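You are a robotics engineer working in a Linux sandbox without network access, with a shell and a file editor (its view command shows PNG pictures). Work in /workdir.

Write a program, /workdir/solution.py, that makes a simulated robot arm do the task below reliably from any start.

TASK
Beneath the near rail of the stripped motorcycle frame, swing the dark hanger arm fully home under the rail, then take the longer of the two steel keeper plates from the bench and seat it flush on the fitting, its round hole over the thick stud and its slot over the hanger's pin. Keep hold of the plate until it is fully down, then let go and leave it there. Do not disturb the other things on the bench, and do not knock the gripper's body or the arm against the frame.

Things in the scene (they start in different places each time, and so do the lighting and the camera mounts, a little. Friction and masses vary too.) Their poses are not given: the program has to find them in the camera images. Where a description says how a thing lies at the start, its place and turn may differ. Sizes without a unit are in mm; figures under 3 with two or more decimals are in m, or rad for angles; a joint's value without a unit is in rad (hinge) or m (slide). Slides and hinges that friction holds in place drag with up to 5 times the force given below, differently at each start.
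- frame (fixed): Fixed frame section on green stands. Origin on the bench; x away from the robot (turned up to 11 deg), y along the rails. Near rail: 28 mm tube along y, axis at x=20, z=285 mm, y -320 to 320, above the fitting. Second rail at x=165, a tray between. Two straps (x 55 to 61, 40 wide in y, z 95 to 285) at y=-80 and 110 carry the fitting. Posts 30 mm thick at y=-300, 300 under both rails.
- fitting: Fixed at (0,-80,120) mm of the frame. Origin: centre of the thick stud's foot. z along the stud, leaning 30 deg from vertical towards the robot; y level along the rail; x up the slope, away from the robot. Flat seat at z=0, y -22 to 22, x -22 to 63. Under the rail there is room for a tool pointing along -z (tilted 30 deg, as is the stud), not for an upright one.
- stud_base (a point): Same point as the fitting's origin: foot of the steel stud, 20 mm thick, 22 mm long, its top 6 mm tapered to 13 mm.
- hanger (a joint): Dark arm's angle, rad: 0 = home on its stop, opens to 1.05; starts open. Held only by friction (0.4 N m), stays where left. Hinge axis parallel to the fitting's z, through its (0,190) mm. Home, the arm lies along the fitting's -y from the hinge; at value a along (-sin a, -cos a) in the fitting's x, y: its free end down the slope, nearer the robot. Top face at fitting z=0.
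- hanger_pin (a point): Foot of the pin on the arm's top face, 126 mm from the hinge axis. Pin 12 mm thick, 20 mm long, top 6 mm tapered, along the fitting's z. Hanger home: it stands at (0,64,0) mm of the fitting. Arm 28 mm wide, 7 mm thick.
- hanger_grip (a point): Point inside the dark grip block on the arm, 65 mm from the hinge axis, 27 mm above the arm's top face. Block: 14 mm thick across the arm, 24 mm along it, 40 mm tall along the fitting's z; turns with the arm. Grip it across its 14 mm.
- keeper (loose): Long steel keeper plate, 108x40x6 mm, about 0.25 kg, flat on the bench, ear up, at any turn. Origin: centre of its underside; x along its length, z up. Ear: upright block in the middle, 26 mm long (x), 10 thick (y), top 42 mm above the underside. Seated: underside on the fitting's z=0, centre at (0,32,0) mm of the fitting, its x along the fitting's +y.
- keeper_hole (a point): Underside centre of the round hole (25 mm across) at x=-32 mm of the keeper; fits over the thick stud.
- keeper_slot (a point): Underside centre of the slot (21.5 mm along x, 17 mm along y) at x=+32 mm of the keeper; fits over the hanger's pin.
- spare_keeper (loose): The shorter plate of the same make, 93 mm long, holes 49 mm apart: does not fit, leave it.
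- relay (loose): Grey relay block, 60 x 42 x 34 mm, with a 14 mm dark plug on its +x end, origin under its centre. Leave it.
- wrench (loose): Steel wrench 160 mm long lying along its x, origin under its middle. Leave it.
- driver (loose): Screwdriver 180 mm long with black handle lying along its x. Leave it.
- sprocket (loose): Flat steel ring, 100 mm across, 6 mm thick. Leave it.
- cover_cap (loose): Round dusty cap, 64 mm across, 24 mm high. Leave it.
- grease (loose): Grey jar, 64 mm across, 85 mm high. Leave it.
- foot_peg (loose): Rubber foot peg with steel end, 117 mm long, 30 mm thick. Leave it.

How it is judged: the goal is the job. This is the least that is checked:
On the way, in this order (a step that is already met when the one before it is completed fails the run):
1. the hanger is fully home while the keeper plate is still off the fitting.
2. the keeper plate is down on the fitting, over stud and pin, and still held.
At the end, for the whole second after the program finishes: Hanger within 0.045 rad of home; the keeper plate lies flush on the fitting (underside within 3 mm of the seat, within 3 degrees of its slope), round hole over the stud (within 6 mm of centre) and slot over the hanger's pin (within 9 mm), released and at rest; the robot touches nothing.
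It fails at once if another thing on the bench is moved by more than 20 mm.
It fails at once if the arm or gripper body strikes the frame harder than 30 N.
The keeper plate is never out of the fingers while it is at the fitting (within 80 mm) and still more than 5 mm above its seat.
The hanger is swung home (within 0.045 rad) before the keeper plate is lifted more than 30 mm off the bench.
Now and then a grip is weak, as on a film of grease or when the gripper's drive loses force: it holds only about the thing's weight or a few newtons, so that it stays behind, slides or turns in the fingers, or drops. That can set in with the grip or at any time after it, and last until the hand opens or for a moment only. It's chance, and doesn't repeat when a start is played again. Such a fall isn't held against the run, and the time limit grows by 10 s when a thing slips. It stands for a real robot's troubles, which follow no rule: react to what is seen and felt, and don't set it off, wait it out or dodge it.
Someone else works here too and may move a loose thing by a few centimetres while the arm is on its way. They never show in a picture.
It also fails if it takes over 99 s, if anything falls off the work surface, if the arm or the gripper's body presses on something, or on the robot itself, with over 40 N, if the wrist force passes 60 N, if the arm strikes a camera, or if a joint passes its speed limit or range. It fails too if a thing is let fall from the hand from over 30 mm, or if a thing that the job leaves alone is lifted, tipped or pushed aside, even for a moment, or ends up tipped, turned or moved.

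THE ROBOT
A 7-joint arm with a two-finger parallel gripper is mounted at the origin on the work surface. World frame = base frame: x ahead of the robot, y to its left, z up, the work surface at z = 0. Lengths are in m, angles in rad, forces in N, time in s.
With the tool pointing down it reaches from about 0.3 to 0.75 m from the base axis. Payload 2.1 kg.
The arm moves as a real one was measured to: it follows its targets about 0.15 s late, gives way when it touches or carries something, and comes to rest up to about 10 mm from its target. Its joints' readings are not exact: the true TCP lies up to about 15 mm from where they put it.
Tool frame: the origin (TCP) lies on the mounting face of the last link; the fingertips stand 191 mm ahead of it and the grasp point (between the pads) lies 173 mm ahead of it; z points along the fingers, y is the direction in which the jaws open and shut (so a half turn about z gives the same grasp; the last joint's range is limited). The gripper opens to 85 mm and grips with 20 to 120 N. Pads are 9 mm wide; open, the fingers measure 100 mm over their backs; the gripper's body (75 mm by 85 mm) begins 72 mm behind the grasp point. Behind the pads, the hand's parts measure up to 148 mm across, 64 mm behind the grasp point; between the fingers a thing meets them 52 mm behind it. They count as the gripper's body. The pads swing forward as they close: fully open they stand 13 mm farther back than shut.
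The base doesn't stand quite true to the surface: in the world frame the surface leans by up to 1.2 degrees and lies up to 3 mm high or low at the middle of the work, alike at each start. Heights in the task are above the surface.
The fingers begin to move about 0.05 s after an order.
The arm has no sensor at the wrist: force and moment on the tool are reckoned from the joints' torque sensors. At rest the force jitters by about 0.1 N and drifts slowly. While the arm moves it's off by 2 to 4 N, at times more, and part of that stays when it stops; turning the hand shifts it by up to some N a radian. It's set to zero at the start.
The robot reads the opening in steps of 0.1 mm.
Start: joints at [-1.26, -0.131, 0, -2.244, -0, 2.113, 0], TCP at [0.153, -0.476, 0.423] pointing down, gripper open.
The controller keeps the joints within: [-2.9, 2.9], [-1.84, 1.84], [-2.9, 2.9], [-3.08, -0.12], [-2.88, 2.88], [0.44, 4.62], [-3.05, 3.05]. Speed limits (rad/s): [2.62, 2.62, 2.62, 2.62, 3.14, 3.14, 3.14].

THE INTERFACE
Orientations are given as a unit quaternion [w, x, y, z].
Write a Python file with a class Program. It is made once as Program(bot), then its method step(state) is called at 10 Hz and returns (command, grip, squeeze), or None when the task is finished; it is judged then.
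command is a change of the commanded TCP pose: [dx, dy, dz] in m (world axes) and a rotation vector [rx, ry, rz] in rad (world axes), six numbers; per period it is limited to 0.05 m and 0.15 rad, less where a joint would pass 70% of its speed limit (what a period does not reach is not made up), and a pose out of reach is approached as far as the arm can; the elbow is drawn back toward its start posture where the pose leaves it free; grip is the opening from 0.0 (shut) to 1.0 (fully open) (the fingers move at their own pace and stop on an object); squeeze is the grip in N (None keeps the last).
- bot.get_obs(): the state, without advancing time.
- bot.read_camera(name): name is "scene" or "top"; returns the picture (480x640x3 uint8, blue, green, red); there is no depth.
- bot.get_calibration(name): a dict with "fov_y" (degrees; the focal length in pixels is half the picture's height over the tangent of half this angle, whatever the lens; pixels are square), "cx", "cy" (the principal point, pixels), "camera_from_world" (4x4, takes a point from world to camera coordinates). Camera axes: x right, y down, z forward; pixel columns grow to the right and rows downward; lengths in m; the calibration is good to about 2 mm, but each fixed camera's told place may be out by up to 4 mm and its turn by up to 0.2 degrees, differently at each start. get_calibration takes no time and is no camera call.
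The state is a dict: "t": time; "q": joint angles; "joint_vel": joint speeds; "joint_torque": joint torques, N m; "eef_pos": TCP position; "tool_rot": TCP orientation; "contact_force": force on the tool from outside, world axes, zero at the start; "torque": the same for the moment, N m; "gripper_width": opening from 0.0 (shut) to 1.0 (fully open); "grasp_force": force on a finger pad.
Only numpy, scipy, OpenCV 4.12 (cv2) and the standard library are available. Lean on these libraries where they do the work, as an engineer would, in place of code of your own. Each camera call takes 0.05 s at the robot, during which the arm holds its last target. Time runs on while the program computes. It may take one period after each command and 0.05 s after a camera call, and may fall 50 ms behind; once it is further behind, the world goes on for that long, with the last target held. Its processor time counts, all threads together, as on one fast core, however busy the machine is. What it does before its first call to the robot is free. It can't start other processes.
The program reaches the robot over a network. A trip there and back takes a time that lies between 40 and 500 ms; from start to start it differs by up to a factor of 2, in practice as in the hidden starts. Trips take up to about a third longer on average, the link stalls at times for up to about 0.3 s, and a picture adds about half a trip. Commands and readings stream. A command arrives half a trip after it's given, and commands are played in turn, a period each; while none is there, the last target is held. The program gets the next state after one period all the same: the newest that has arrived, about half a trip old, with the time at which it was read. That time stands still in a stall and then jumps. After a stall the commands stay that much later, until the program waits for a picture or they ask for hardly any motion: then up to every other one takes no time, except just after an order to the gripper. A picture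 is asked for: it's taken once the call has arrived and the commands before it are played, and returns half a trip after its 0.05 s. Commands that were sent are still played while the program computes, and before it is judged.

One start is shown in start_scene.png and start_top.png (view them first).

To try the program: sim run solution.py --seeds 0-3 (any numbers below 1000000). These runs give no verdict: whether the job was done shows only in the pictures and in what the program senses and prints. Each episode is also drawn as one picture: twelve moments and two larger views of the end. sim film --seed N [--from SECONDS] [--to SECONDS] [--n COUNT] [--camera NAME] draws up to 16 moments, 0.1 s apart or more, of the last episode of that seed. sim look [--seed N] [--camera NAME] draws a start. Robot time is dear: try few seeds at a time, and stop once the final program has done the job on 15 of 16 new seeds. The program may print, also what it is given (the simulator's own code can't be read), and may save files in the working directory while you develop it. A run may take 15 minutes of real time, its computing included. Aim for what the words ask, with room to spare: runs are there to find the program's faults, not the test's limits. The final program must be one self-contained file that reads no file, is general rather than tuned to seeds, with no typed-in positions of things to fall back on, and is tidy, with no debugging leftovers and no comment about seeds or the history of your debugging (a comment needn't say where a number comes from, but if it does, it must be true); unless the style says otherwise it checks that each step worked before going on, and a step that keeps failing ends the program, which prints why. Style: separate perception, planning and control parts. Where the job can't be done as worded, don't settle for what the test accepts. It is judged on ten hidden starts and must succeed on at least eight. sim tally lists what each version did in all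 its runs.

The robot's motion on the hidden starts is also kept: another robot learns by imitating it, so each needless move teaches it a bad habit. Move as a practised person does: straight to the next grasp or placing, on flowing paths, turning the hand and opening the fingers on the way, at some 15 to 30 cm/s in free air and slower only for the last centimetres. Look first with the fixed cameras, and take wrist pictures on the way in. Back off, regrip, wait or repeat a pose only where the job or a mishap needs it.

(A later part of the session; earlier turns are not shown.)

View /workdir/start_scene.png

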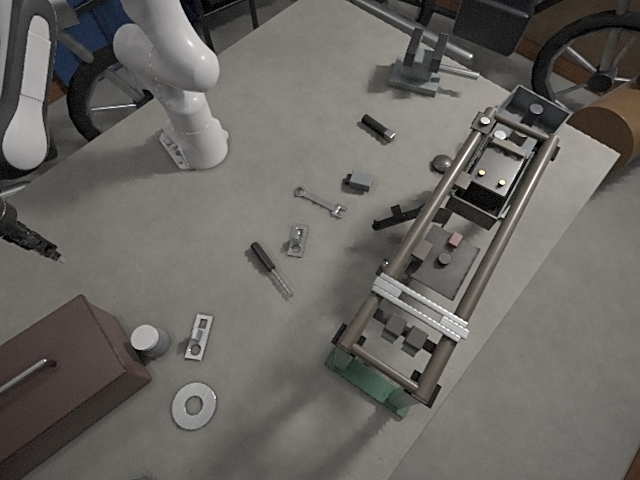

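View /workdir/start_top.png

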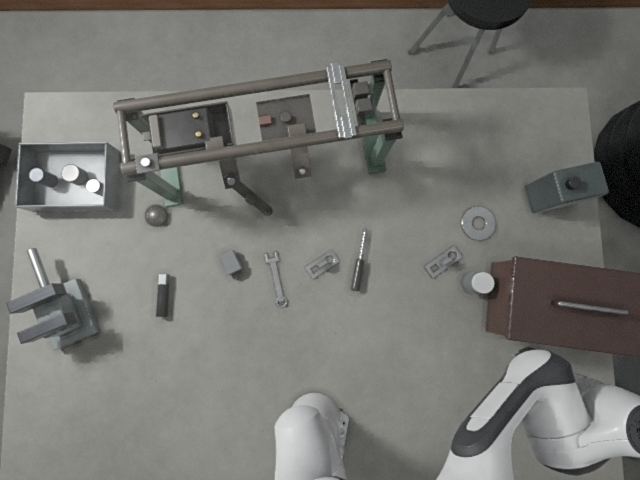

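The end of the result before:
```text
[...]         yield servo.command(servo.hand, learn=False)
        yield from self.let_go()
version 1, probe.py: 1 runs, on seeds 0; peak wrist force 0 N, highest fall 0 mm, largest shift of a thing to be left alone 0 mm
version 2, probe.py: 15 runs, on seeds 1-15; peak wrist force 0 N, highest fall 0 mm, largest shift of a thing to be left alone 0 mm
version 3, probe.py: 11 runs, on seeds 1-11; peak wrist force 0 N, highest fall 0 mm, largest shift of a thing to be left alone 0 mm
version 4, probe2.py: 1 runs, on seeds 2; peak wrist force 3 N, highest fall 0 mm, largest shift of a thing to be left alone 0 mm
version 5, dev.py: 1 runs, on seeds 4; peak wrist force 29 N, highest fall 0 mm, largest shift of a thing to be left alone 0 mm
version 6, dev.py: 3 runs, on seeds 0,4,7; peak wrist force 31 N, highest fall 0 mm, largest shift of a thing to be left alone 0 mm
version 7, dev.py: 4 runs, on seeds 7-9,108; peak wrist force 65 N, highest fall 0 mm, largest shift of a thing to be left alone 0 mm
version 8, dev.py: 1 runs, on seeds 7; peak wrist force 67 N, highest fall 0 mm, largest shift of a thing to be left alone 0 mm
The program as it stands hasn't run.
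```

```bash
cd /workdir && cat data/run7.txt | cut -c1-190 | tail -60; cat rp.py; cat log.txt; ls
```

```bash
cd /workdir && for s in 0 4 8 9; do echo == $s; grep -E "seat|funnel|held" data/run$s.txt | cut -c1-170; done
```

```text
0.27 cpu 0.717
3.33 end -1 [ 22.483   4.901 -18.709] [-0.529 -0.535  0.491 -2.917  1.03   2.756  1.041]
3.88 hand True [-5.629  3.965 -2.088] [ 0.597 -0.842 -0.032 -0.839  0.463 -0.539 -0.053] [  3.55    0.006   4.585   5.602 -13.581  -5.303]
3.88 path 11 0.026 [-0.204 -0.096  0.304 -2.708  1.536  3.095  0.656]
5.29 end 2 [-0.368 -0.085 -2.174] [-0.207 -0.107  0.305 -2.715  1.526  3.087  0.668]
5.69 shut 3 11.928 68.898 [ 0.798 -0.769 -0.   ]
5.69 swing 0.635 0.065 0.027 0.527 0.000 -1.001 [ 1.198 -1.002 -0.125] [-0.182  0.021 -0.123] 0.012 68.898
5.79 swing 0.635 0.065 0.027 0.419 0.000 -0.530 [ 0.793 -0.531 -0.216] [-0.135  0.017 -0.141] 0.012 68.911
5.89 swing 0.633 0.065 0.027 0.311 0.000 1.814 [ 0.324  1.812 -1.324] [-0.168 -0.001 -0.03 ] 0.012 69.073
5.99 swing 0.617 0.065 0.027 0.204 0.000 7.330 [  0.734   7.368 -13.201] [-1.022  0.048  1.411] 0.012 72.631
6.09 swing 0.541 0.065 0.027 0.110 0.477 6.321 [ 0.091  6.332 -2.012] [-1.158  0.17   1.445] 0.012 71.735
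6.18 swing 0.455 0.065 0.027 0.047 1.778 7.840 [-1.833  7.793 -1.375] [-1.142  0.241  1.41 ] 0.012 71.793
6.29 swing 0.344 0.065 0.027 0.000 3.135 7.651 [-1.029  7.643 -3.17 ] [-1.029  0.273  1.283] 0.012 71.730
6.38 swing 0.252 0.065 0.027 0.000 5.710 7.109 [-1.206  7.092 -1.908] [-0.952  0.278  1.113] 0.012 71.627
6.48 swing 0.167 0.065 0.027 0.000 8.075 7.413 [-1.27   7.399 -1.803] [-0.864  0.258  0.875] 0.012 71.383
6.59 swing 0.095 0.065 0.027 0.000 10.447 6.904 [-1.122  6.899 -2.019] [-0.706  0.217  0.526] 0.012 70.979
6.68 swing 0.059 0.065 0.027 0.000 12.813 8.343 [-2.295  8.329 -0.647] [-0.523  0.174  0.203] 0.012 70.568
6.79 swing 0.035 0.065 0.027 0.000 15.178 11.451 [-0.724 11.452 -0.527] [-0.292  0.125 -0.16 ] 0.012 70.086
6.88 swing 0.020 0.065 0.027 0.000 17.542 11.980 [-0.918 11.987 -0.077] [-0.073  0.093 -0.499] 0.012 69.708
6.99 swing 0.004 0.065 0.027 0.000 19.910 14.810 [-0.06  14.814 -1.236] [ 0.197  0.063 -0.915] 0.012 69.436
7.09 swing -0.010 0.065 0.027 -0.010 21.939 16.352 [-0.406 16.366 -0.438] [ 0.456  0.035 -1.312] 0.012 69.283
7.19 swing -0.024 0.065 0.027 -0.024 23.855 18.816 [-1.243 18.863 -1.556] [ 0.719  0.007 -1.715] 0.012 69.363
7.29 swing -0.026 0.065 0.027 -0.026 26.170 21.209 [-1.941 21.271 -4.447] [ 0.699 -0.007 -1.635] 0.012 69.772
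7.39 swing -0.028 0.065 0.027 -0.028 28.463 25.208 [-2.38  25.271 -8.301] [ 0.64  -0.014 -1.501] 0.012 70.320
7.79 grasp [ 0.     0.342 -0.94   0.   ]
7.79 path 13 0.016 [-0.244 -0.262  0.564 -2.881  0.459  2.986  1.349]
7.79 cpu 0.143
9.15 end -1 [ 13.222  -1.106 -12.257] [-0.229 -0.318  0.532 -2.902  0.517  2.97   1.259]
9.68 hand True [-0.167  0.568 -0.273] [ 0.735 -0.774 -0.111 -0.833  0.518 -0.514 -0.134] [ 6.53  -0.143  1.719  6.353 -5.458  0.535]
9.68 hanger 0.004 keeper [0.141 0.337 0.002] 1.000
9.68 path 20 0.026 [-0.19   0.261  0.185 -2.538 -1.253  3.139  2.705]
9.68 cpu 0.405
12.52 end 4 [-1.321  1.216 -3.012] [ 0.167  0.232 -0.135 -2.616 -0.866  3.222  2.388]
13.02 shut 4 9.364 63.751 [-2.25  -7.505 -3.26 ]
13.02 path 35 0.010 [ 0.562 -0.502 -1.088 -2.771 -0.535  2.918 -1.767]
13.02 cpu 0.105
13.72 MISHAP the hand ran into something
13.72 path 34 0.007 [ 0.57  -0.508 -1.099 -2.768 -0.557  2.915 -1.751]
13.72 cpu 0.108
17.12 end -1 [ 15.623 -31.133 -32.15 ] [ 0.456 -0.768 -1.075 -2.855 -0.899  2.729 -1.262]
17.80 hand True [-0.825 -7.354  4.666] [-0.534 -1.047  0.739 -0.613  0.541 -0.978 -0.307] [0. 0. 0. 0. 0. 0.]
17.80 held 0.573
17.80 held 0.573 0.379 1.000 [-0.967 -1.134  0.028  0.062 -0.178 -0.489]
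17.80 path 15 0.026 [ 0.757 -0.362 -1.199 -2.717 -0.332  3.017 -1.884]
17.80 cpu 0.120
19.42 end -1 [-2.402  0.622 -6.289] [ 0.718 -0.38  -1.17  -2.715 -0.371  2.993 -1.867]
19.42 funnel [-2.506 -0.533 32.301]
19.52 funnel [-1.988 -0.716 30.586]
19.52 seat [-1.988 -0.716 30.586] 26.000 0.000 0 6.911 73.721
19.62 seat [-1.815 -0.774 29.132] 22.500 1.032 0 6.911 73.722
19.73 seat [-2.182 -0.707 28.015] 19.000 1.117 0 6.911 73.722
19.82 seat [-1.84  -0.855 26.417] 15.500 0.713 0 6.911 73.724
19.92 seat [-0.794 -0.692 23.665] 12.000 1.519 0 6.911 73.727
20.02 seat [ 0.516  0.046 19.367] 8.500 1.546 0 6.911 73.729
20.12 seat [ 1.449  0.932 15.205] 5.000 1.094 0 6.911 73.729
20.22 seat [ 2.043  1.777 11.525] 1.500 0.834 0 6.911 73.727
20.32 seat [2.379 2.158 7.546] -2.000 0.264 0 6.911 73.706
20.43 seat [2.445 2.305 4.014] -5.500 2.182 0 6.911 73.703
20.52 seat [2.372 2.515 0.452] -9.000 1.717 0 6.911 73.701
20.62 seat [ 2.317  2.742 -3.135] -12.500 0.806 0 6.911 73.712
from ut import *;import time,glob,sys
exec(''.join(open(f).read() for f in sorted(glob.glob('src/*.py'))))
NOTE=print
def load(s):
    r=pickle.load(open(f'data/run{s}.pkl','rb'));P=Perception(r['cal']);h=r['shots'][0];P.take_in(h['shots'],h['opening']);P.find_frame();P.hanger_angle=P.find_hanger();return r,P
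def goto(r,P,k):
    h=r['shots'][k];n=r['shots'][min(k+1,len(r['shots'])-1)];P.take_in(h['shots'],h['opening']);P.joint_errors,P.joint_spread=n['je'],n['js']
    if k:P.hanger_angle=h['angle']
    return h
def dots(z,u,c,R,k,col):
    for p in (u-c+R)*k: cv2.circle(z,tuple(p.round().astype(int).tolist()),1,col,-1)
if __name__=='__main__':
  r,P=load(sys.argv[1]);out=[]
  for k in range(1,len(r['shots'])):
    h=goto(r,P,k)
    for pc in P.pictures:
        a=P.arm(pc.q);c=pc.camera.project(a.hand[:3,3]);z=zoom(pc.image,c,45,5,1.6);occ=P.fixed_bodies()+P._robot_bodies()
        dp,tips=gripper_bodies(round(P.opening/MM));e=outline_edges(pc,dp,a.tool,a.links()+[(tips,a.tool),(FRAME,P.frame)],(),True)
        if len(e):dots(z,e.place(a.tool)[0],c,45,5,(0,255,0))
        T=a.hand@h['in_hand'] if h['in_hand'] is not None else h['keeper']
        if T is not None:
            e=plate_edges(pc,KEEPER,T,occ)
            if len(e):dots(z,e.place(T)[0],c,45,5,(0,0,255))
        out.append(z)
  cv2.imwrite('pics/z1.png',grid(out,4))
seed 7: stopped at 20.76 s: the force at the wrist passed 60 N (20.76 s, 1.48 s of it while the program computed)
  peaks (forces smoothed over 0.04 s; joint_speed as a share of its limit): {'wrist_N': 66.95, 'joint_speed': 0.69}
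  printed:
    ID 1183780520
    Trying again: the hand ran into something.
seed 7 drawn, picture: /workdir/pics/film_37_7.png
1 run
data
dev.py
devtail.py
dyn.py
ed.py
fr0.pkl
fr0.py
fr1.py
h0.py
h1.py
hp.pkl
log.txt
looks
mklooks.py
ns.py
ns2.py
pics
probe.py
probe2.py
rect.py
rp.py
run.sh
show.sh
solution.py
src
start_scene.png
start_top.png
t1.py
t2.py
t3.py
t4.py
t5.py
t6.py
t7.py
t8.py
t9.py
tp.py
tplan.py
tplan2.py
ut.py
vis0.py
```

```text
== 0
21.77 held 0.488
21.77 held 0.488 0.270 1.000 [ 3.319  0.836  2.217  0.42   0.063 -1.416]
23.24 funnel [-1.04   3.142 34.407]
23.35 funnel [-1.633  2.95  29.958]
23.45 funnel [-2.327  2.15  27.412]
23.53 funnel [-2.919  1.424 26.02 ]
23.63 funnel [-3.126  0.591 25.303]
23.74 funnel [-2.6   -0.061 25.33 ]
23.81 funnel [-2.106 -0.277 25.399]
23.81 seat [-2.106 -0.277 25.399] 26.000 0.000 0 7.357 75.663
23.95 seat [-1.204 -0.478 25.472] 22.500 -0.528 0 7.357 75.651
24.04 seat [-0.835 -0.564 25.504] 19.000 -1.153 0 7.357 75.645
24.06 seat [-0.783 -0.576 25.51 ] 15.500 -1.358 0 7.357 75.644
24.06 seat [-0.783 -0.576 25.51 ] 12.000 -1.358 0 7.357 75.644
24.33 seat [-0.049  0.791 21.581] 8.500 0.384 0 7.357 75.635
24.45 seat [-0.027  0.917 19.191] 5.000 0.713 0 7.357 75.633
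24.50 seat [-0.075  0.635 18.596] 1.500 0.945 0 7.357 75.633
24.64 seat [ 0.006  0.224 16.221] -2.000 1.723 0 7.357 75.633
24.73 seat [ 0.174  0.267 13.593] -4.000 1.623 0 7.357 75.632
24.84 seat [0.288 0.287 9.73 ] -4.000 0.308 0 7.357 75.632
24.94 seat [0.284 0.289 5.905] -6.270 0.413 0 7.357 75.631
25.04 seat [-0.005 -0.364  2.929] -9.770 19.133 0 7.357 78.103
25.14 seat [ 0.183 -1.361  3.183] -13.071 8.371 0 7.357 76.826
25.23 seat [ 0.212 -1.429  3.186] -12.817 8.400 0 7.357 76.822
27.51 seated 0.385 [2.243 1.875 2.891 0.435 0.119 0.113]
== 4
14.49 held 0.587
14.49 held 0.587 0.461 1.000 [-4.407  1.065  2.224  0.753 -0.18  -0.501]
15.50 funnel [ 0.305  0.577 29.391]
15.50 seat [ 0.305  0.577 29.391] 26.000 0.000 0 7.580 70.217
15.59 seat [ 0.294  0.049 26.588] 22.500 1.103 0 7.580 70.218
15.68 seat [ 0.329 -0.499 24.658] 19.000 1.454 0 7.580 70.219
15.79 seat [ 0.517 -0.633 22.36 ] 15.500 2.283 0 7.580 70.211
15.89 seat [ 0.739 -0.308 19.515] 12.000 1.290 0 7.580 70.186
15.98 seat [ 0.955  0.065 16.39 ] 8.500 0.049 0 7.580 70.164
16.08 seat [ 1.134  0.285 12.762] 5.000 0.816 0 7.580 70.143
16.19 seat [0.89  0.233 8.889] 1.500 0.851 0 7.580 70.137
16.30 seat [0.429 0.002 5.59 ] -2.000 0.614 0 7.580 70.137
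16.40 seat [ 0.044 -0.109  2.656] -5.500 1.691 0 7.580 70.138
16.50 seat [ 0.055 -1.571  2.011] -9.000 10.486 0 7.580 71.248
16.59 seat [ 0.045 -1.617  1.963] -12.500 12.559 0 7.580 71.549
18.17 seated 0.435 [ 1.068  1.872  2.532  0.613 -0.833 -0.369]
== 8
19.92 held 0.443
19.92 held 0.443 0.445 1.000 [-0.463  0.338  1.415  0.213 -1.689 -1.841]
21.32 funnel [ 1.023  0.398 42.782]
21.32 seat [ 1.023  0.398 42.782] 26.000 0.000 0 7.580 70.725
21.43 seat [ 0.013  1.18  36.206] 22.500 -0.645 0 7.580 70.721
21.52 seat [-0.784  1.288 31.928] 19.000 -1.792 0 7.580 70.720
21.62 seat [-1.198  0.656 28.697] 15.500 -0.151 0 7.580 70.720
21.73 seat [-1.225  0.112 26.523] 12.000 0.874 0 7.580 70.721
21.82 seat [-1.218  0.026 24.285] 8.500 0.535 0 7.580 70.721
21.92 seat [-1.233  0.241 21.147] 5.000 1.392 0 7.580 70.729
22.02 seat [-1.076  0.332 17.49 ] 1.500 0.512 0 7.580 70.744
22.12 seat [-0.692  0.204 13.328] -2.000 1.757 0 7.580 70.757
22.23 seat [-0.306  0.033  9.578] -4.000 0.903 0 7.580 70.761
22.32 seat [-0.283 -0.073  6.025] -6.422 -0.620 0 7.580 70.762
22.43 seat [-0.163 -0.175  2.624] -9.922 4.474 0 7.580 71.387
22.52 seat [ 0.418 -2.033  1.979] -13.376 8.918 0 7.580 72.016
22.62 seat [ 0.427 -1.945  2.092] -14.021 7.856 0 7.580 71.831
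24.42 seated 0.520 [ 0.759  1.535  0.995  0.411 -0.113 -0.526]
== 9
18.05 held 0.380
18.05 held 0.380 0.040 1.000 [-1.706 -0.776 -3.102 -0.812 -1.052  0.208]
19.48 funnel [-1.747  1.489 33.987]
19.48 seat [-1.747  1.489 33.987] 26.000 0.000 0 6.800 71.541
19.58 seat [-1.466  1.771 30.172] 22.500 -0.327 0 6.800 71.544
19.66 seat [-1.252  1.565 28.184] 19.000 0.149 0 6.800 71.544
19.78 seat [-1.306  1.147 25.457] 15.500 -0.320 0 6.800 71.549
19.87 seat [-1.713  0.962 23.361] 12.000 -0.580 0 6.800 71.550
19.98 seat [-2.396  0.968 19.642] 8.500 -0.073 0 6.800 71.591
20.05 seat [-2.584  1.77  17.185] 5.000 1.261 0 6.800 71.668
20.18 seat [-2.348  2.342 12.275] 1.500 -0.269 0 6.800 71.539
20.25 seat [-2.546  2.363  9.761] -2.000 0.249 0 6.800 71.539
20.38 seat [-2.811  2.379  5.144] -5.500 -0.260 0 6.800 71.540
20.48 seat [-2.929  2.069  3.128] -9.000 13.646 0 6.800 72.942
20.58 seat [-2.962  2.14   3.076] -12.500 15.558 0 6.800 73.191
20.68 seat [-3.043  2.177  3.004] -12.924 16.209 0 6.800 73.353
22.42 seated 0.346 [-1.161  0.526  1.01   0.073  0.28  -0.544]
```

```bash
cd /workdir && cat > t10.py <<'E'
from rp import *
NOTE=lambda *a:None
for s in (7,0,4,8,9):
    r=pickle.load(open(f'data/run{s}.pkl','rb'))
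    fr=r.get('frame')
    if fr is None: fr=load(s)[1].frame
    ax=(fr@SEATED)[:3,2]
    L=[l for l in open(f'data/run{s}.txt') if ' seat ' in l];t=float(L[-1].split()[0])
    st=min((x for x in r['steps']),key=lambda x:abs(x[0]['t']-t))[0]
    a=ArmPose(st['q']);J=a.jacobian(a.hand);At=a.jacobian(a.tool)
    C=J@inverse(At.T@TOOL_STIFFNESS@At+JOINT_STIFFNESS)@J.T
    print(s,st['t'],st['q'].round(2),'k',1/(ax@C[:3,:3]@ax),'lever',(ax@J[:3]).round(3),'sv',np.linalg.svd(J)[1].round(2),'handz',(inverse(fr@SEATED)@a.hand)[:3,2].round(2))
E
python3 t10.py; sim film --seed 7 --from 19.9 --to 20.8 --n 6
```

```text
7 17.2083 [ 0.48 -0.75 -1.11 -2.81 -0.91  2.74 -1.36] k 1525.819020205672 lever [-0.106 -0.21   0.107  0.243 -0.001  0.091  0.   ] sv [1.95 1.67 1.13 0.26 0.2  0.13] handz [-0.03 -0.01 -1.  ]
0 25.2333 [-0.3   0.06  0.15 -2.61  0.19  3.2   1.39] k 1131.7252520892202 lever [-0.003 -0.397 -0.001  0.158 -0.001  0.093  0.   ] sv [2.04 1.94 0.74 0.25 0.22 0.03] handz [ 0.01 -0.02 -1.  ]
4 16.5917 [-0.1   0.16 -0.04 -2.47 -0.14  3.17 -1.41] k 1077.303654044611 lever [ 0.005 -0.439  0.003  0.176  0.001  0.096  0.   ] sv [2.03 1.96 0.82 0.26 0.23 0.06] handz [-0.   -0.03 -1.  ]
8 22.625 [ 0.13  0.01 -0.16 -2.64 -0.67  3.2  -1.02] k 1155.873417111562 lever [-0.005 -0.38  -0.005  0.148  0.004  0.087  0.   ] sv [2.04 1.87 0.84 0.28 0.22 0.02] handz [-0.03 -0.02 -1.  ]
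9 20.6833 [-0.07  0.1   0.11 -2.43 -0.82  2.98  2.52] k 1096.6707921925565 lever [ 0.067 -0.422  0.075  0.18   0.     0.083 -0.   ] sv [2.05 1.82 1.   0.32 0.23 0.08] handz [-0.02  0.   -1.  ]
picture: /workdir/pics/part_2_7.png
```

View /workdir/pics/part_2_7.png

```bash
cd /workdir && python3 rp.py 7 >/dev/null; cat ut.py
```

View /workdir/pics/z1.png

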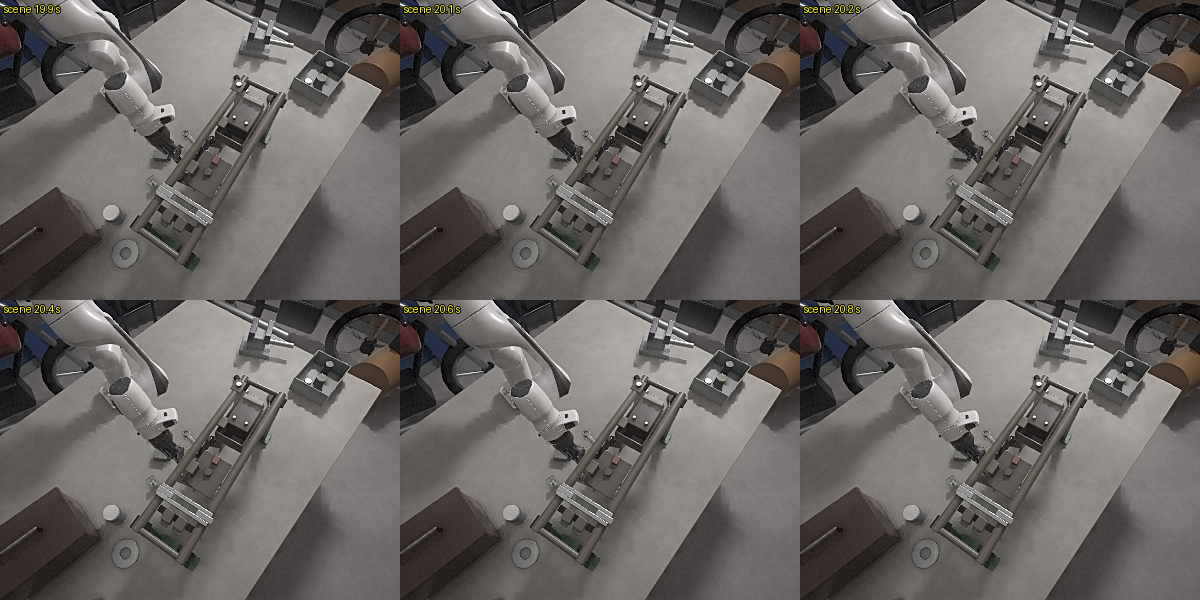

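```text
import pickle,numpy as np,cv2
np.set_printoptions(precision=4,suppress=True,linewidth=160)
def L(i): return pickle.load(open(f'/workdir/data/s{i}.pkl','rb'))
def grid(Ls,n):
    Ls=list(Ls)
    while len(Ls)%n: Ls.append(np.zeros_like(Ls[0]))
    return np.vstack([np.hstack(Ls[i:i+n]) for i in range(0,len(Ls),n)])
def zoom(im,c,r,k,g=1.0):
    M=np.array([[k,0,k*(r-c[0])],[0,k,k*(r-c[1])]],float)
    return cv2.convertScaleAbs(cv2.warpAffine(im,M,(int(2*r*k),int(2*r*k)),flags=cv2.INTER_CUBIC),alpha=g)
```

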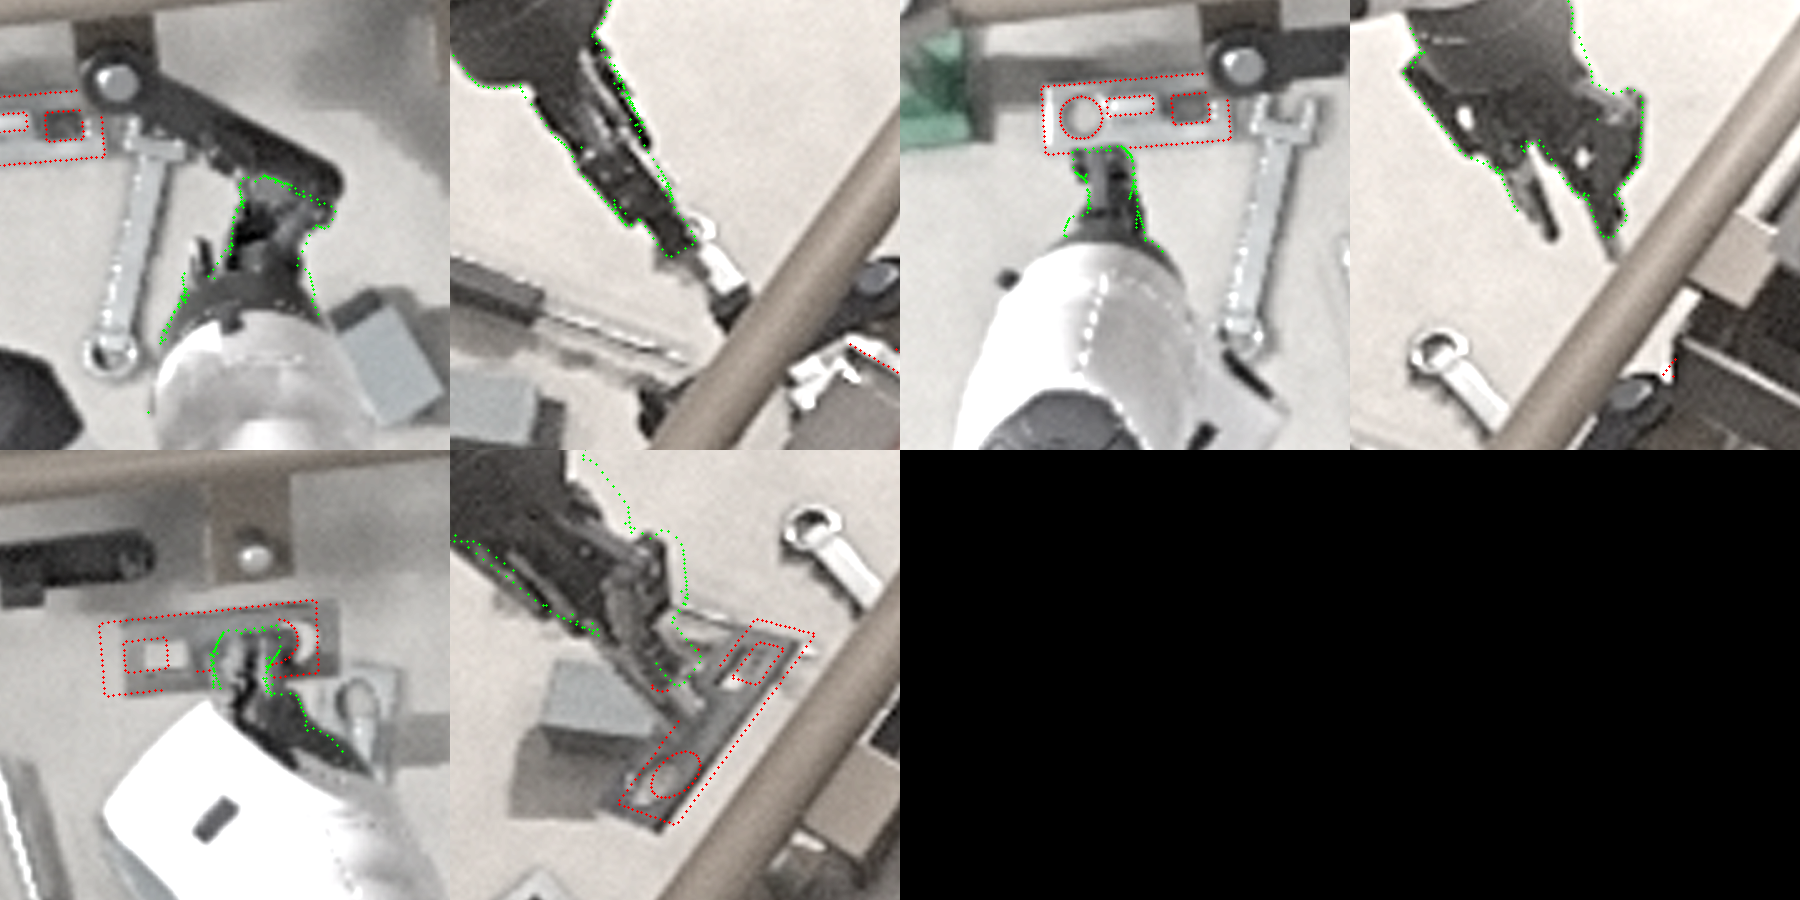

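```bash
cd /workdir && sim film --seed 7 --from 20.4 --to 20.8 --n 4 --camera top; sim film --help; python3 -c "
import cv2,glob,os
f=max(glob.glob('pics/part*'),key=os.path.getmtime);im=cv2.imread(f);print(f,im.shape);cv2.imwrite('pics/z2.png',cv2.resize(im,None,fx=2,fy=2,interpolation=cv2.INTER_CUBIC))"
```

View /workdir/pics/z2.png

```text
picture: /workdir/pics/part_3_7.png
usage: sim film [-h] [--seed SEED] [--from START] [--to STOP] [--n N]
                [--camera CAMERA]

options:
  -h, --help       show this help message and exit
  --seed SEED
  --from START
  --to STOP
  --n N
  --camera CAMERA
pics/part_3_7.png (900, 1200, 3)
```

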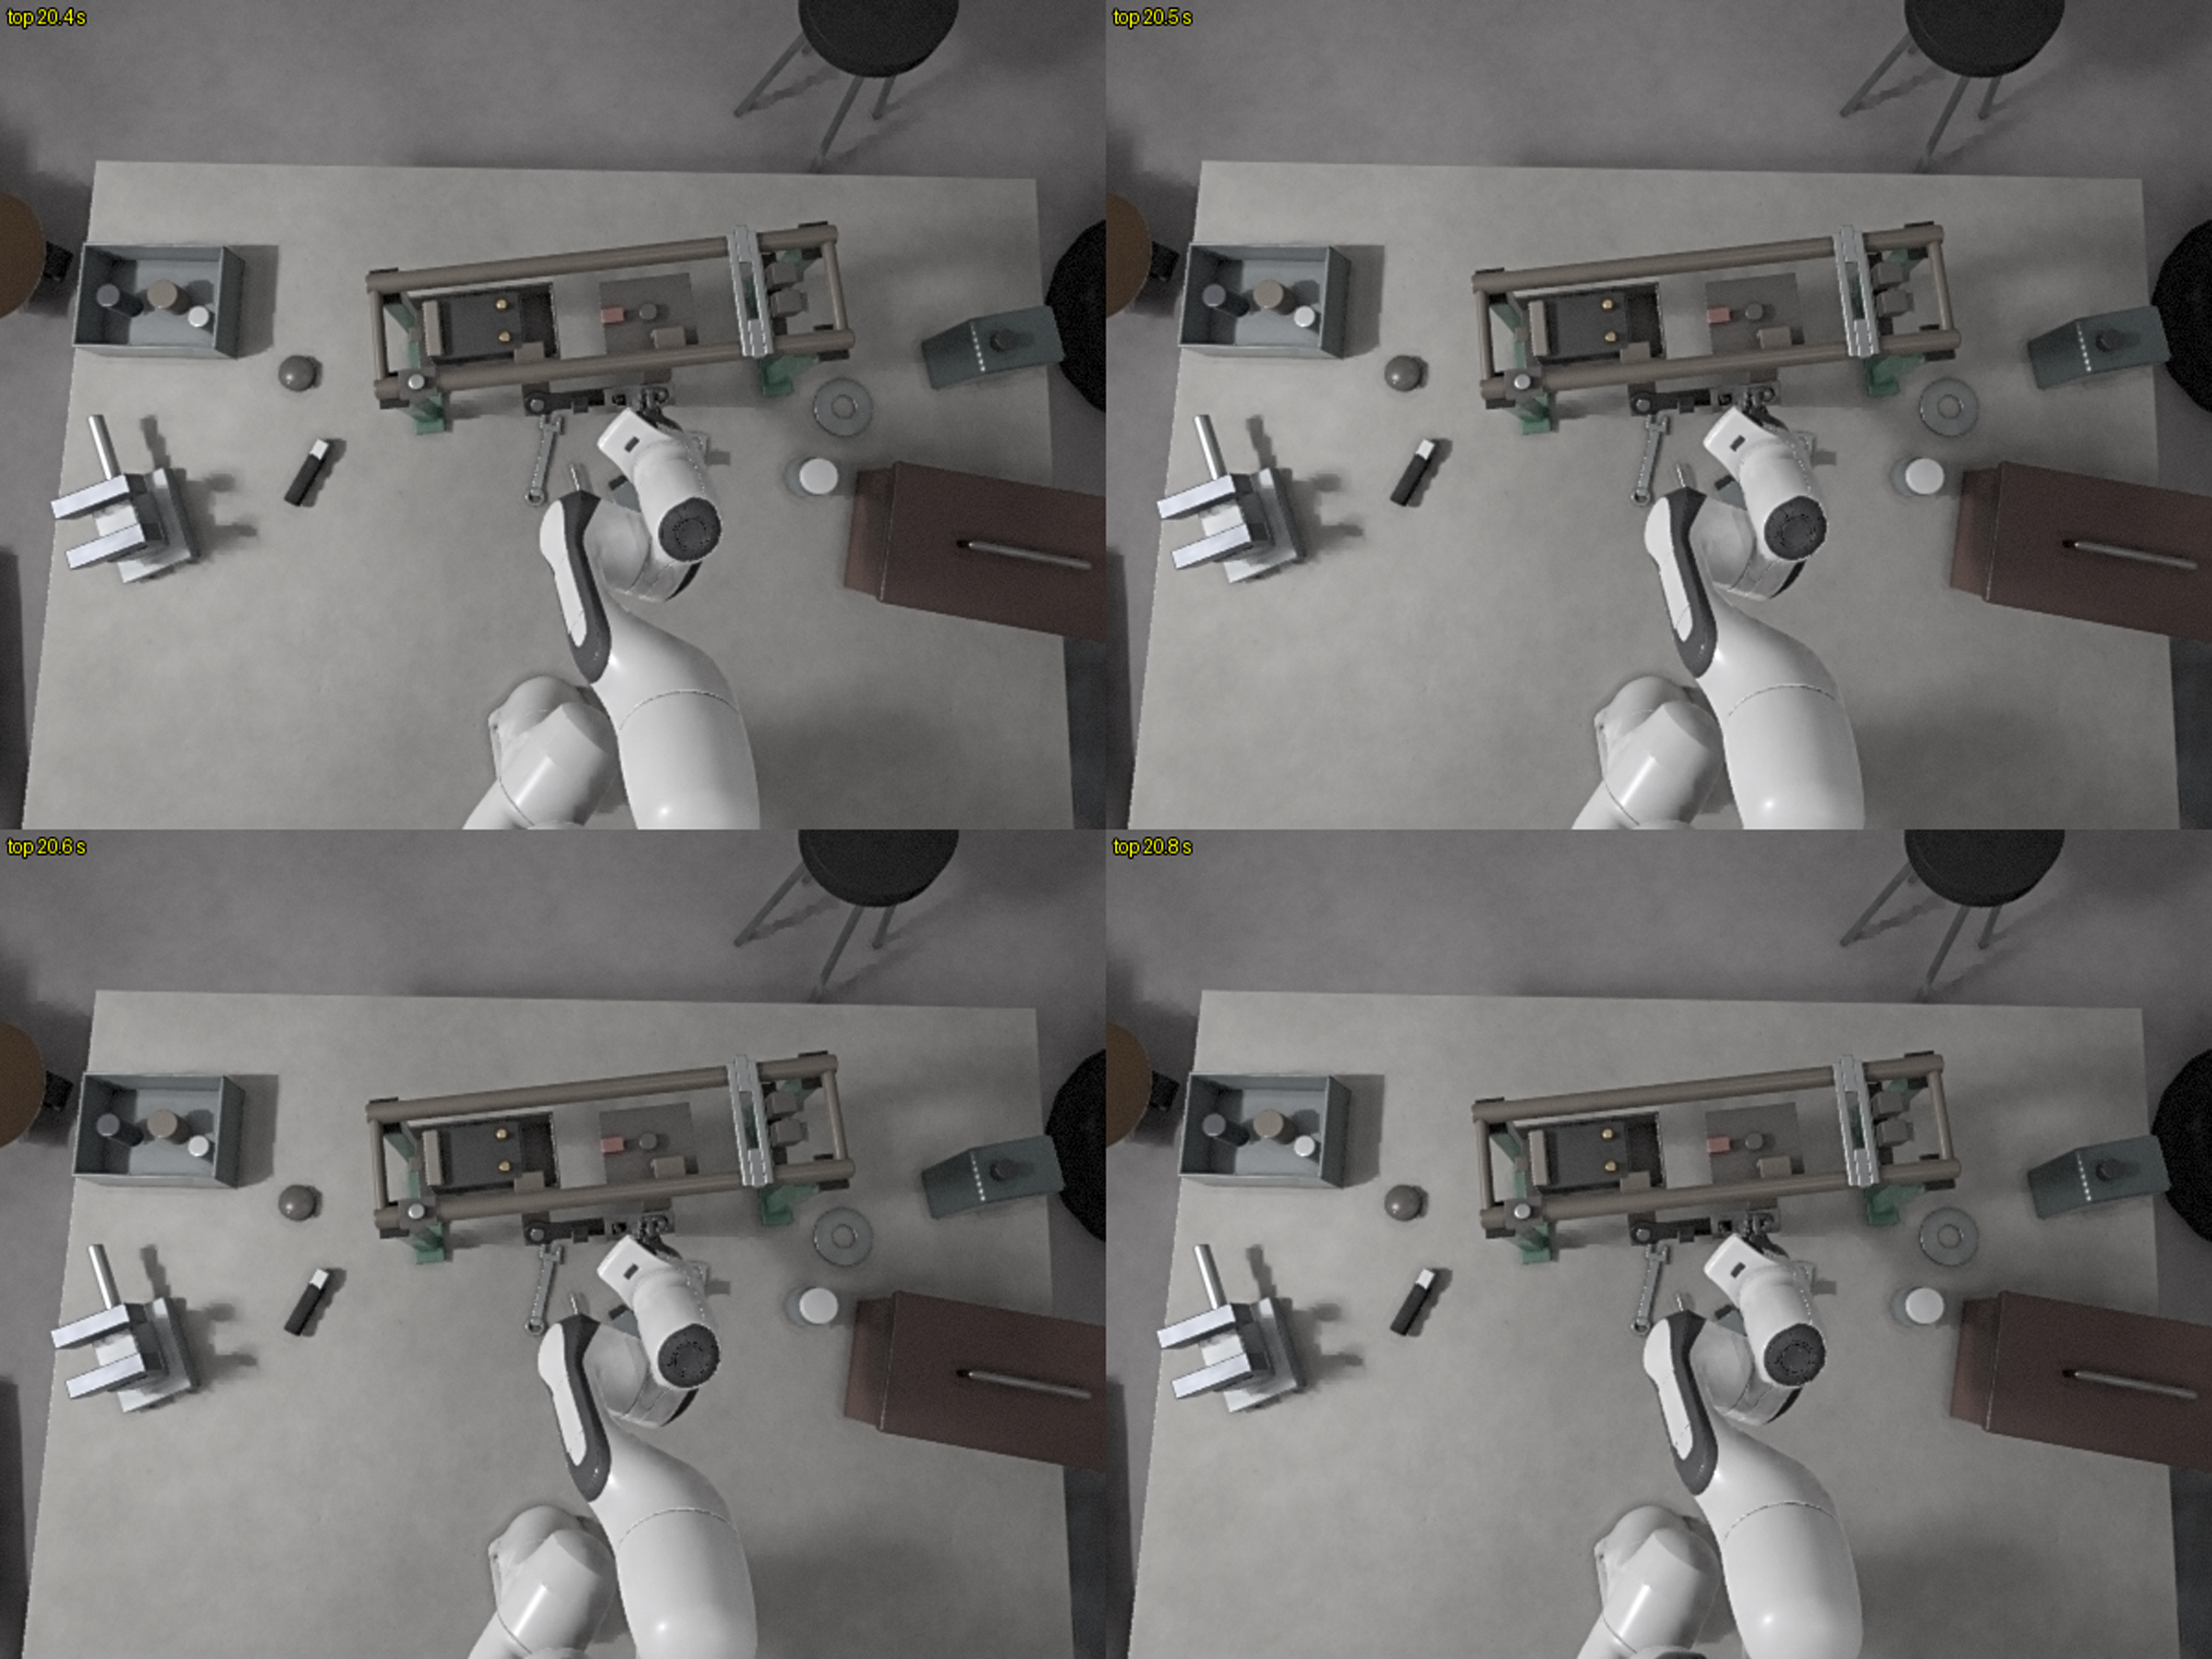

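```bash
cd /workdir && cat > t11.py <<'E'
from rp import *
np.set_printoptions(precision=2,suppress=True,linewidth=200)
r=pickle.load(open(f'data/run{sys.argv[1]}.pkl','rb'));S=r['steps']
for i,(st,w,h,b,o,c) in enumerate(S):
    if float(sys.argv[2])<st['t']<float(sys.argv[3]):
        print('%.2f'%st['t'],st['q'],(np.array(st['joint_vel'])/JOINT_SPEEDS*100).astype(int),(difference(S[i-4][1],h)*[1e3,1e3,1e3,57,57,57]).round().astype(int),(b*[1e3,1e3,1e3,57,57,57]).round().astype(int),np.array(st['contact_force']).round().astype(int),'%.1f %.0f'%(st['gripper_width']*85,st['grasp_force']))
E
python3 t11.py 7 9.5 18
```

```text
10.22 [-0.27 -0.26  0.59 -2.88  0.47  2.99  1.35] [0 0 0 0 0 0 0] [ 7 -1  2  0  0  0] [1 0 2 0 0 0] [-1  0  2] 36.0 0
10.31 [-0.27 -0.26  0.59 -2.88  0.47  2.99  1.35] [0 0 0 0 0 0 0] [ 7 -1  2  0  0  0] [2 0 2 0 0 0] [-1  0  2] 36.0 0
10.42 [-0.27 -0.26  0.59 -2.88  0.46  2.99  1.35] [-2  3  0  2 -7  2  5] [ 5 -1  2  0  0  0] [2 0 2 0 0 0] [-2  0  1] 36.0 0
10.52 [-0.29 -0.24  0.6  -2.86  0.42  3.    1.38] [-13  11   6   6 -20   5  13] [ 1 -1  0  1  0  0] [2 0 2 0 0 0] [-2  0  1] 36.0 0
10.62 [-0.34 -0.2   0.63 -2.84  0.33  3.03  1.44] [-27  19  16   8 -36   8  25] [ 0  1 -1  1  0  0] [2 0 2 0 0 0] [ 0 -1  1] 36.0 0
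10.72 [-0.43 -0.14  0.68 -2.82  0.19  3.05  1.54] [-38  22  23   8 -53   8  38] [1 3 0 2 0 0] [2 0 2 0 0 0] [-1 -1  0] 36.0 0
10.82 [-0.54 -0.08  0.74 -2.8   0.    3.08  1.68] [-40  20  21   8 -66   6  48] [ 2  4  2  2 -1  0] [ 2  1  3  1 -1  0] [-1  0  0] 36.0 0
10.92 [-0.62 -0.04  0.78 -2.77 -0.21  3.09  1.84] [-22  16   4   9 -66   3  50] [ 2  4  3  2 -1  0] [ 3  2  3  1 -1  0] [1 0 0] 36.0 0
11.02 [-0.66  0.    0.77 -2.75 -0.4   3.1   1.98] [ -2  12  -9   8 -48   1  38] [0 3 1 2 0 0] [ 3  2  3  1 -1  0] [0 1 0] 36.0 0
11.12 [-0.65  0.03  0.74 -2.73 -0.51  3.11  2.07] [  7   9 -16   5 -24   3  18] [-1  3  0  1  0  0] [ 2  2  3  1 -1  0] [ 0 -1  1] 36.0 0
11.22 [-0.62  0.05  0.69 -2.72 -0.57  3.12  2.11] [ 17   8 -23   4 -14   3  10] [-2  3 -2  0  0  0] [ 2  2  2  1 -1  0] [-1 -1  1] 36.0 0
11.32 [-0.56  0.07  0.62 -2.71 -0.61  3.13  2.14] [ 22   6 -25   3 -11   2   9] [-1  2 -2  0  0  0] [ 2  3  2  1 -1  0] [ 0 -1  1] 36.0 0
11.37 [-0.53  0.08  0.59 -2.7  -0.63  3.13  2.16] [ 25   6 -28   3 -12   1  10] [ 1  1 -4 -1  0  0] [ 2  3  2  1 -1  0] [ 0 -1  1] 36.0 0
11.37 [-0.53  0.08  0.59 -2.7  -0.63  3.13  2.16] [ 25   6 -28   3 -12   1  10] [ 3  2 -8 -1  0  0] [ 2  3  2  1 -1  0] [ 0 -1  1] 36.0 0
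11.37 [-0.53  0.08  0.59 -2.7  -0.63  3.13  2.16] [ 25   6 -28   3 -12   1  10] [  5   2 -13  -1   0   0] [ 2  3  2  1 -1  0] [ 0 -1  1] 36.0 0
11.72 [-0.29  0.13  0.32 -2.66 -0.76  3.14  2.28] [ 11   3 -11   2  -3   0   3] [ 3 -1 -3 -1  0  0] [ 2  3  2  1 -1  0] [ 0 -1  1] 36.0 0
11.82 [-0.26  0.14  0.3  -2.66 -0.77  3.15  2.29] [ 12   1 -13   1  -4   1   4] [ 3 -1 -6 -1  0  0] [ 2  2  2  1 -1  0] [-1  0  1] 36.0 0
11.92 [-0.22  0.14  0.25 -2.65 -0.79  3.15  2.3 ] [ 19   2 -20   2  -6   2   6] [ 3 -1 -8  0  0  0] [ 2  2  2  1 -1  0] [0 0 1] 36.0 0
12.01 [-0.17  0.15  0.2  -2.65 -0.81  3.16  2.32] [ 21   4 -22   2  -5   2   6] [  4   0 -10   0   0   0] [ 2  2  2  1 -1  0] [ 0 -1  1] 36.0 0
12.11 [-0.11  0.17  0.13 -2.64 -0.83  3.17  2.34] [ 26   6 -28   3  -7   4   7] [  4  -1 -11  -1   0   0] [ 2  2  2  0 -1  0] [0 0 1] 36.0 0
12.22 [-0.02  0.19  0.05 -2.63 -0.86  3.19  2.37] [ 29   7 -31   4  -6   5   7] [  5   0 -10  -1   0   0] [ 2  2  2  0 -1  0] [0 0 1] 36.0 0
12.32 [ 0.05  0.21 -0.03 -2.62 -0.87  3.21  2.39] [ 26   8 -27   3  -1   5   3] [ 5  0 -9 -1  0  0] [ 3  2  2  0 -1  0] [-1 -1  1] 36.0 0
12.42 [ 0.11  0.23 -0.09 -2.61 -0.88  3.22  2.39] [ 19   7 -19   3   0   4   0] [ 4  0 -6 -1  0  0] [ 3  2  2  0 -1  0] [-1  0  1] 36.0 0
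12.52 [ 0.15  0.25 -0.13 -2.6  -0.88  3.23  2.39] [ 11   4 -11   1   0   2   0] [ 2 -1 -2  0  0  0] [ 3  2  2  0 -1  0] [-1  0  1] 36.0 0
12.62 [ 0.18  0.25 -0.16 -2.6  -0.87  3.24  2.39] [ 7  0 -6  0  2  0  0] [ 1 -1 -1  0  0  0] [ 3  2  2  0 -1  0] [0 1 1] 36.0 0
12.72 [ 0.2   0.25 -0.17 -2.6  -0.86  3.24  2.39] [ 6  0 -4  0  5  0 -2] [ 1 -1 -1  0  0  0] [ 3  2  2  0 -1  0] [0 1 1] 36.0 0
12.81 [ 0.21  0.25 -0.18 -2.6  -0.84  3.24  2.38] [ 5  0 -4  0  6  0 -4] [-1 -1 -2  0  0  0] [ 3  2  2  0 -1  0] [0 0 1] 36.0 0
12.92 [ 0.23  0.25 -0.19 -2.6  -0.82  3.24  2.36] [ 4  0 -3  0  7  1 -5] [-2 -1 -2  0  0  0] [ 3  2  2  0 -1  0] [-1  0 -1] 22.6 0
13.02 [ 0.24  0.25 -0.2  -2.6  -0.79  3.25  2.34] [ 2 -5 -2  0  7  6 -6] [-6 -3 -6  0  1  0] [ 2  1  0  0 -1  1] [-7 -2 26] 9.4 64
13.12 [ 0.24  0.25 -0.2  -2.6  -0.77  3.25  2.32] [ 2  0 -1 -1  8  3 -6] [-7 -3 -7  0  1  0] [ 0  1 -1  0  0  1] [-2 -3 17] 6.9 76
13.22 [ 0.25  0.25 -0.21 -2.6  -0.75  3.25  2.3 ] [ 2  0  0  0  7  0 -6] [-7 -3 -7  0  1  0] [-1  0 -2  0  0  1] [-3 -2 13] 6.9 76
13.32 [ 0.26  0.25 -0.21 -2.61 -0.73  3.25  2.28] [ 2  0  0  0  7  0 -6] [-8 -3 -7  0  1  0] [-2  0 -3  0  0  1] [-3 -2 13] 6.9 75
13.42 [ 0.26  0.25 -0.21 -2.61 -0.7   3.25  2.26] [ 1  0  0 -1  6  0 -6] [-8 -3 -4  0  1  0] [-3 -1 -3  0  0  1] [0 0 6] 6.9 75
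13.50 [ 0.26  0.24 -0.21 -2.61 -0.69  3.25  2.24] [ 0 -1  0 -3  5  0 -7] [-9 -2  2  0  1  0] [-4 -1 -3  0  0  1] [1 0 3] 6.9 74
13.62 [ 0.26  0.23 -0.2  -2.63 -0.66  3.25  2.21] [-6 -5  9 -5  9 -4 -9] [-6 -1 10  0  1  0] [-4 -1 -3  0  0  1] [ 0  0 -2] 6.9 74
13.72 [ 0.23  0.21 -0.16 -2.64 -0.63  3.23  2.17] [-15 -10  19  -5  14  -6 -13] [-3 -2 16  0  0  0] [-3 -1 -3  0  0  0] [-1  0 -3] 6.9 74
13.82 [ 0.18  0.18 -0.1  -2.66 -0.57  3.2   2.13] [-19 -14  24  -6  19  -8 -18] [-5 -3 17  0  0  0] [-3 -1 -3  0  0  0] [ 1  0 -2] 6.9 74
13.92 [ 0.13  0.14 -0.04 -2.68 -0.5   3.18  2.05] [-16 -18  19 -14  21  -2 -27] [-19  -8  14  -1   0   1] [-3 -1 -3  0  0  0] [ 2  0 -2] 6.9 74
14.01 [ 0.11  0.1  -0.02 -2.72 -0.47  3.18  2.  ] [  1 -10  -4 -11  -5   0   0] [ 19   2 -27   0   0  -2] [-3 -1 -3  0  0  0] [-2 -1  0] 6.9 74
14.12 [ 0.12  0.09 -0.05 -2.73 -0.53  3.18  2.05] [  5   3  -9   1 -12   0  11] [ 23   5 -21   1  -1  -2] [-2  0 -2  0  0  0] [-1 -1 -2] 6.9 74
14.22 [ 0.13  0.1  -0.06 -2.72 -0.54  3.18  2.06] [0 0 1 1 0 0 0] [ 21   5 -11   1  -1  -1] [ 0  1 -1  0  0  0] [-2 -2 -2] 6.9 74
14.31 [ 0.12  0.1  -0.04 -2.72 -0.52  3.18  2.05] [ -9  -1  14   0  16   0 -11] [17  3 -3  1 -1 -1] [ 1  1 -1  0  0  0] [-1  0 -2] 6.9 74
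14.42 [ 0.08  0.09  0.01 -2.72 -0.43  3.17  1.98] [-11  -7  19   0  32  -5 -25] [12  1  1  0  0 -1] [ 1  1 -1  0  0  0] [ 0  0 -3] 6.9 74
14.51 [ 0.06  0.06  0.06 -2.72 -0.34  3.15  1.9 ] [ -5 -13  13  -4  30  -6 -25] [-4 -3  1  0  0  0] [ 1  1 -1  0  0  0] [ 1  0 -2] 6.9 74
14.62 [ 0.06  0.01  0.08 -2.75 -0.25  3.13  1.81] [  0 -20   3 -15  22  -3 -29] [-11  -7  -3  -1   0   2] [ 1  1 -1  0  0  0] [ 1  1 -2] 6.9 74
14.72 [ 0.06 -0.04  0.08 -2.8  -0.19  3.13  1.72] [  3 -21  -4 -18  15   0 -31] [-8 -7 -5 -1  0  3] [ 1  1 -1  0  0  0] [ 0 -1 -1] 6.9 74
14.82 [ 0.08 -0.09  0.05 -2.84 -0.15  3.13  1.62] [ 10 -18 -14 -15   6   0 -31] [-4 -6 -6 -2  0  4] [ 1  1 -1  0  0  0] [ 0  0 -1] 6.9 74
14.92 [ 0.11 -0.14  0.01 -2.88 -0.14  3.13  1.51] [ 11 -16 -19 -12   0   0 -33] [-4 -7 -6 -2  0  6] [ 1  1 -1  0  0  0] [ 0  1 -1] 6.9 74
15.01 [ 0.14 -0.18 -0.04 -2.91 -0.14  3.13  1.41] [  9 -16 -20 -11   0  -1 -39] [-5 -8 -6 -3  0  9] [ 1  1 -1  0  0  0] [-1  1 -2] 6.9 74
15.12 [ 0.16 -0.22 -0.1  -2.94 -0.16  3.12  1.27] [  6 -16 -21  -9 -10  -3 -39] [-4 -7 -6 -4  0  9] [ 1  1 -1  0  0  0] [-1  1 -2] 6.9 74
15.22 [ 0.17 -0.27 -0.16 -2.96 -0.2   3.11  1.15] [  4 -16 -21  -7 -16  -4 -39] [-3 -7 -7 -4  0 10] [ 1  1 -1  0  0  0] [-1  1 -2] 6.9 74
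15.31 [ 0.18 -0.3  -0.21 -2.98 -0.25  3.09  1.04] [  2 -15 -21  -6 -17  -5 -39] [-2 -8 -7 -4  0 10] [ 1  1 -1  0  0  0] [-1  0 -2] 6.9 74
15.42 [ 0.19 -0.35 -0.27 -2.99 -0.31  3.07  0.9 ] [  2 -14 -21  -4 -17  -6 -40] [-1 -6 -8 -4  0 10] [ 1  1 -1  0  0  0] [-2  2 -2] 6.9 74
15.52 [ 0.2  -0.39 -0.32 -3.   -0.36  3.05  0.78] [  2 -14 -21  -2 -16  -8 -40] [ 1 -6 -8 -4  0 10] [ 1  1 -1  0  0  0] [-2  1 -2] 6.9 74
15.62 [ 0.2  -0.42 -0.38 -3.01 -0.41  3.02  0.65] [  2 -13 -21  -1 -15  -8 -41] [ 2 -6 -9 -4 -1 10] [ 1  1 -1  0  0  0] [-2  0 -3] 6.9 74
15.72 [ 0.21 -0.46 -0.44 -3.01 -0.46  2.99  0.52] [  2 -12 -20   0 -15  -7 -41] [ 3 -5 -9 -3 -1  9] [ 1  1 -1  0  0  0] [-2  1 -2] 6.9 74
15.82 [ 0.22 -0.49 -0.49 -3.01 -0.51  2.97  0.39] [  2 -11 -20   0 -14  -6 -41] [  4  -5 -10  -3  -1   9] [ 1  1 -1  0  0  0] [-1  1 -2] 6.9 74
15.92 [ 0.23 -0.52 -0.54 -3.01 -0.55  2.95  0.26] [  2 -10 -19   0 -13  -5 -41] [  5  -5 -10  -3  -1   9] [ 1  1 -1  0  0  0] [-1  1 -3] 6.9 74
16.02 [ 0.23 -0.55 -0.59 -3.01 -0.6   2.93  0.13] [  3 -10 -19   0 -13  -5 -41] [  6  -6 -10  -4  -1   9] [ 1  1 -1  0  0  0] [-3  1 -3] 6.9 74
16.12 [ 0.24 -0.57 -0.64 -3.01 -0.64  2.92  0.  ] [  3 -10 -19   0 -12  -5 -40] [  8  -7 -10  -4  -1   9] [ 1  1 -1  0  0  0] [-3  2 -3] 6.9 74
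16.21 [ 0.25 -0.6  -0.69 -3.01 -0.67  2.9  -0.11] [  4  -9 -18   2 -11  -6 -40] [  9  -8 -10  -4  -1  10] [ 1  1 -1  0  0  0] [-2  1 -2] 6.9 74
16.32 [ 0.27 -0.62 -0.74 -2.99 -0.71  2.88 -0.25] [  5  -8 -17   4 -10  -6 -40] [  9  -8 -11  -4  -1   9] [ 1  1 -1  0  0  0] [-3  1 -3] 6.9 74
16.42 [ 0.28 -0.65 -0.79 -2.98 -0.74  2.85 -0.38] [  6  -7 -17   5 -10  -6 -40] [  9  -7 -12  -4  -1   9] [ 1  1 -1  0  0  0] [-3  1 -3] 6.9 74
16.52 [ 0.3  -0.66 -0.83 -2.96 -0.78  2.83 -0.5 ] [  7  -7 -17   6  -9  -6 -39] [  9  -7 -13  -4  -1   9] [ 1  1 -1  0  0  0] [-3  1 -3] 6.9 74
16.62 [ 0.32 -0.68 -0.88 -2.95 -0.81  2.81 -0.63] [  7  -7 -16   6  -9  -6 -39] [  9  -6 -13  -4  -1   9] [ 1  1 -1  0  0  0] [-3 -1 -3] 6.9 74
16.72 [ 0.34 -0.7  -0.92 -2.93 -0.83  2.79 -0.75] [  8  -7 -15   6  -8  -6 -39] [ 10  -6 -13  -4  -1   9] [ 1  1 -1  0  0  0] [-3  1 -2] 6.9 74
16.82 [ 0.36 -0.72 -0.96 -2.91 -0.86  2.77 -0.88] [  8  -6 -15   7  -7  -5 -40] [ 12  -6 -13  -4  -1   9] [ 1  1 -1  0  0  0] [-3  0 -3] 6.9 74
16.92 [ 0.38 -0.74 -1.   -2.89 -0.88  2.76 -1.  ] [  9  -5 -14   8  -5  -4 -41] [ 14  -7 -14  -4  -1   9] [ 1  1 -1  0  0  0] [-4 -1 -3] 6.9 74
17.02 [ 0.41 -0.75 -1.04 -2.87 -0.9   2.74 -1.13] [ 11  -3 -14   9  -4  -3 -41] [ 16  -7 -14  -4  -1   9] [ 1  1 -1  0  0  0] [-4 -1 -3] 6.9 74
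17.12 [ 0.44 -0.75 -1.07 -2.84 -0.91  2.74 -1.26] [ 14   0 -14  10  -2   0 -39] [ 19  -6 -15  -4   0   8] [ 1  1 -1  0  0  0] [-5 -1 -3] 6.9 74
17.21 [ 0.48 -0.75 -1.11 -2.81 -0.91  2.74 -1.36] [ 17   1 -14  11   0   0 -33] [ 23  -5 -16  -4   0   7] [ 1  1 -1  0  0  0] [-3 -1 -2] 6.9 74
```

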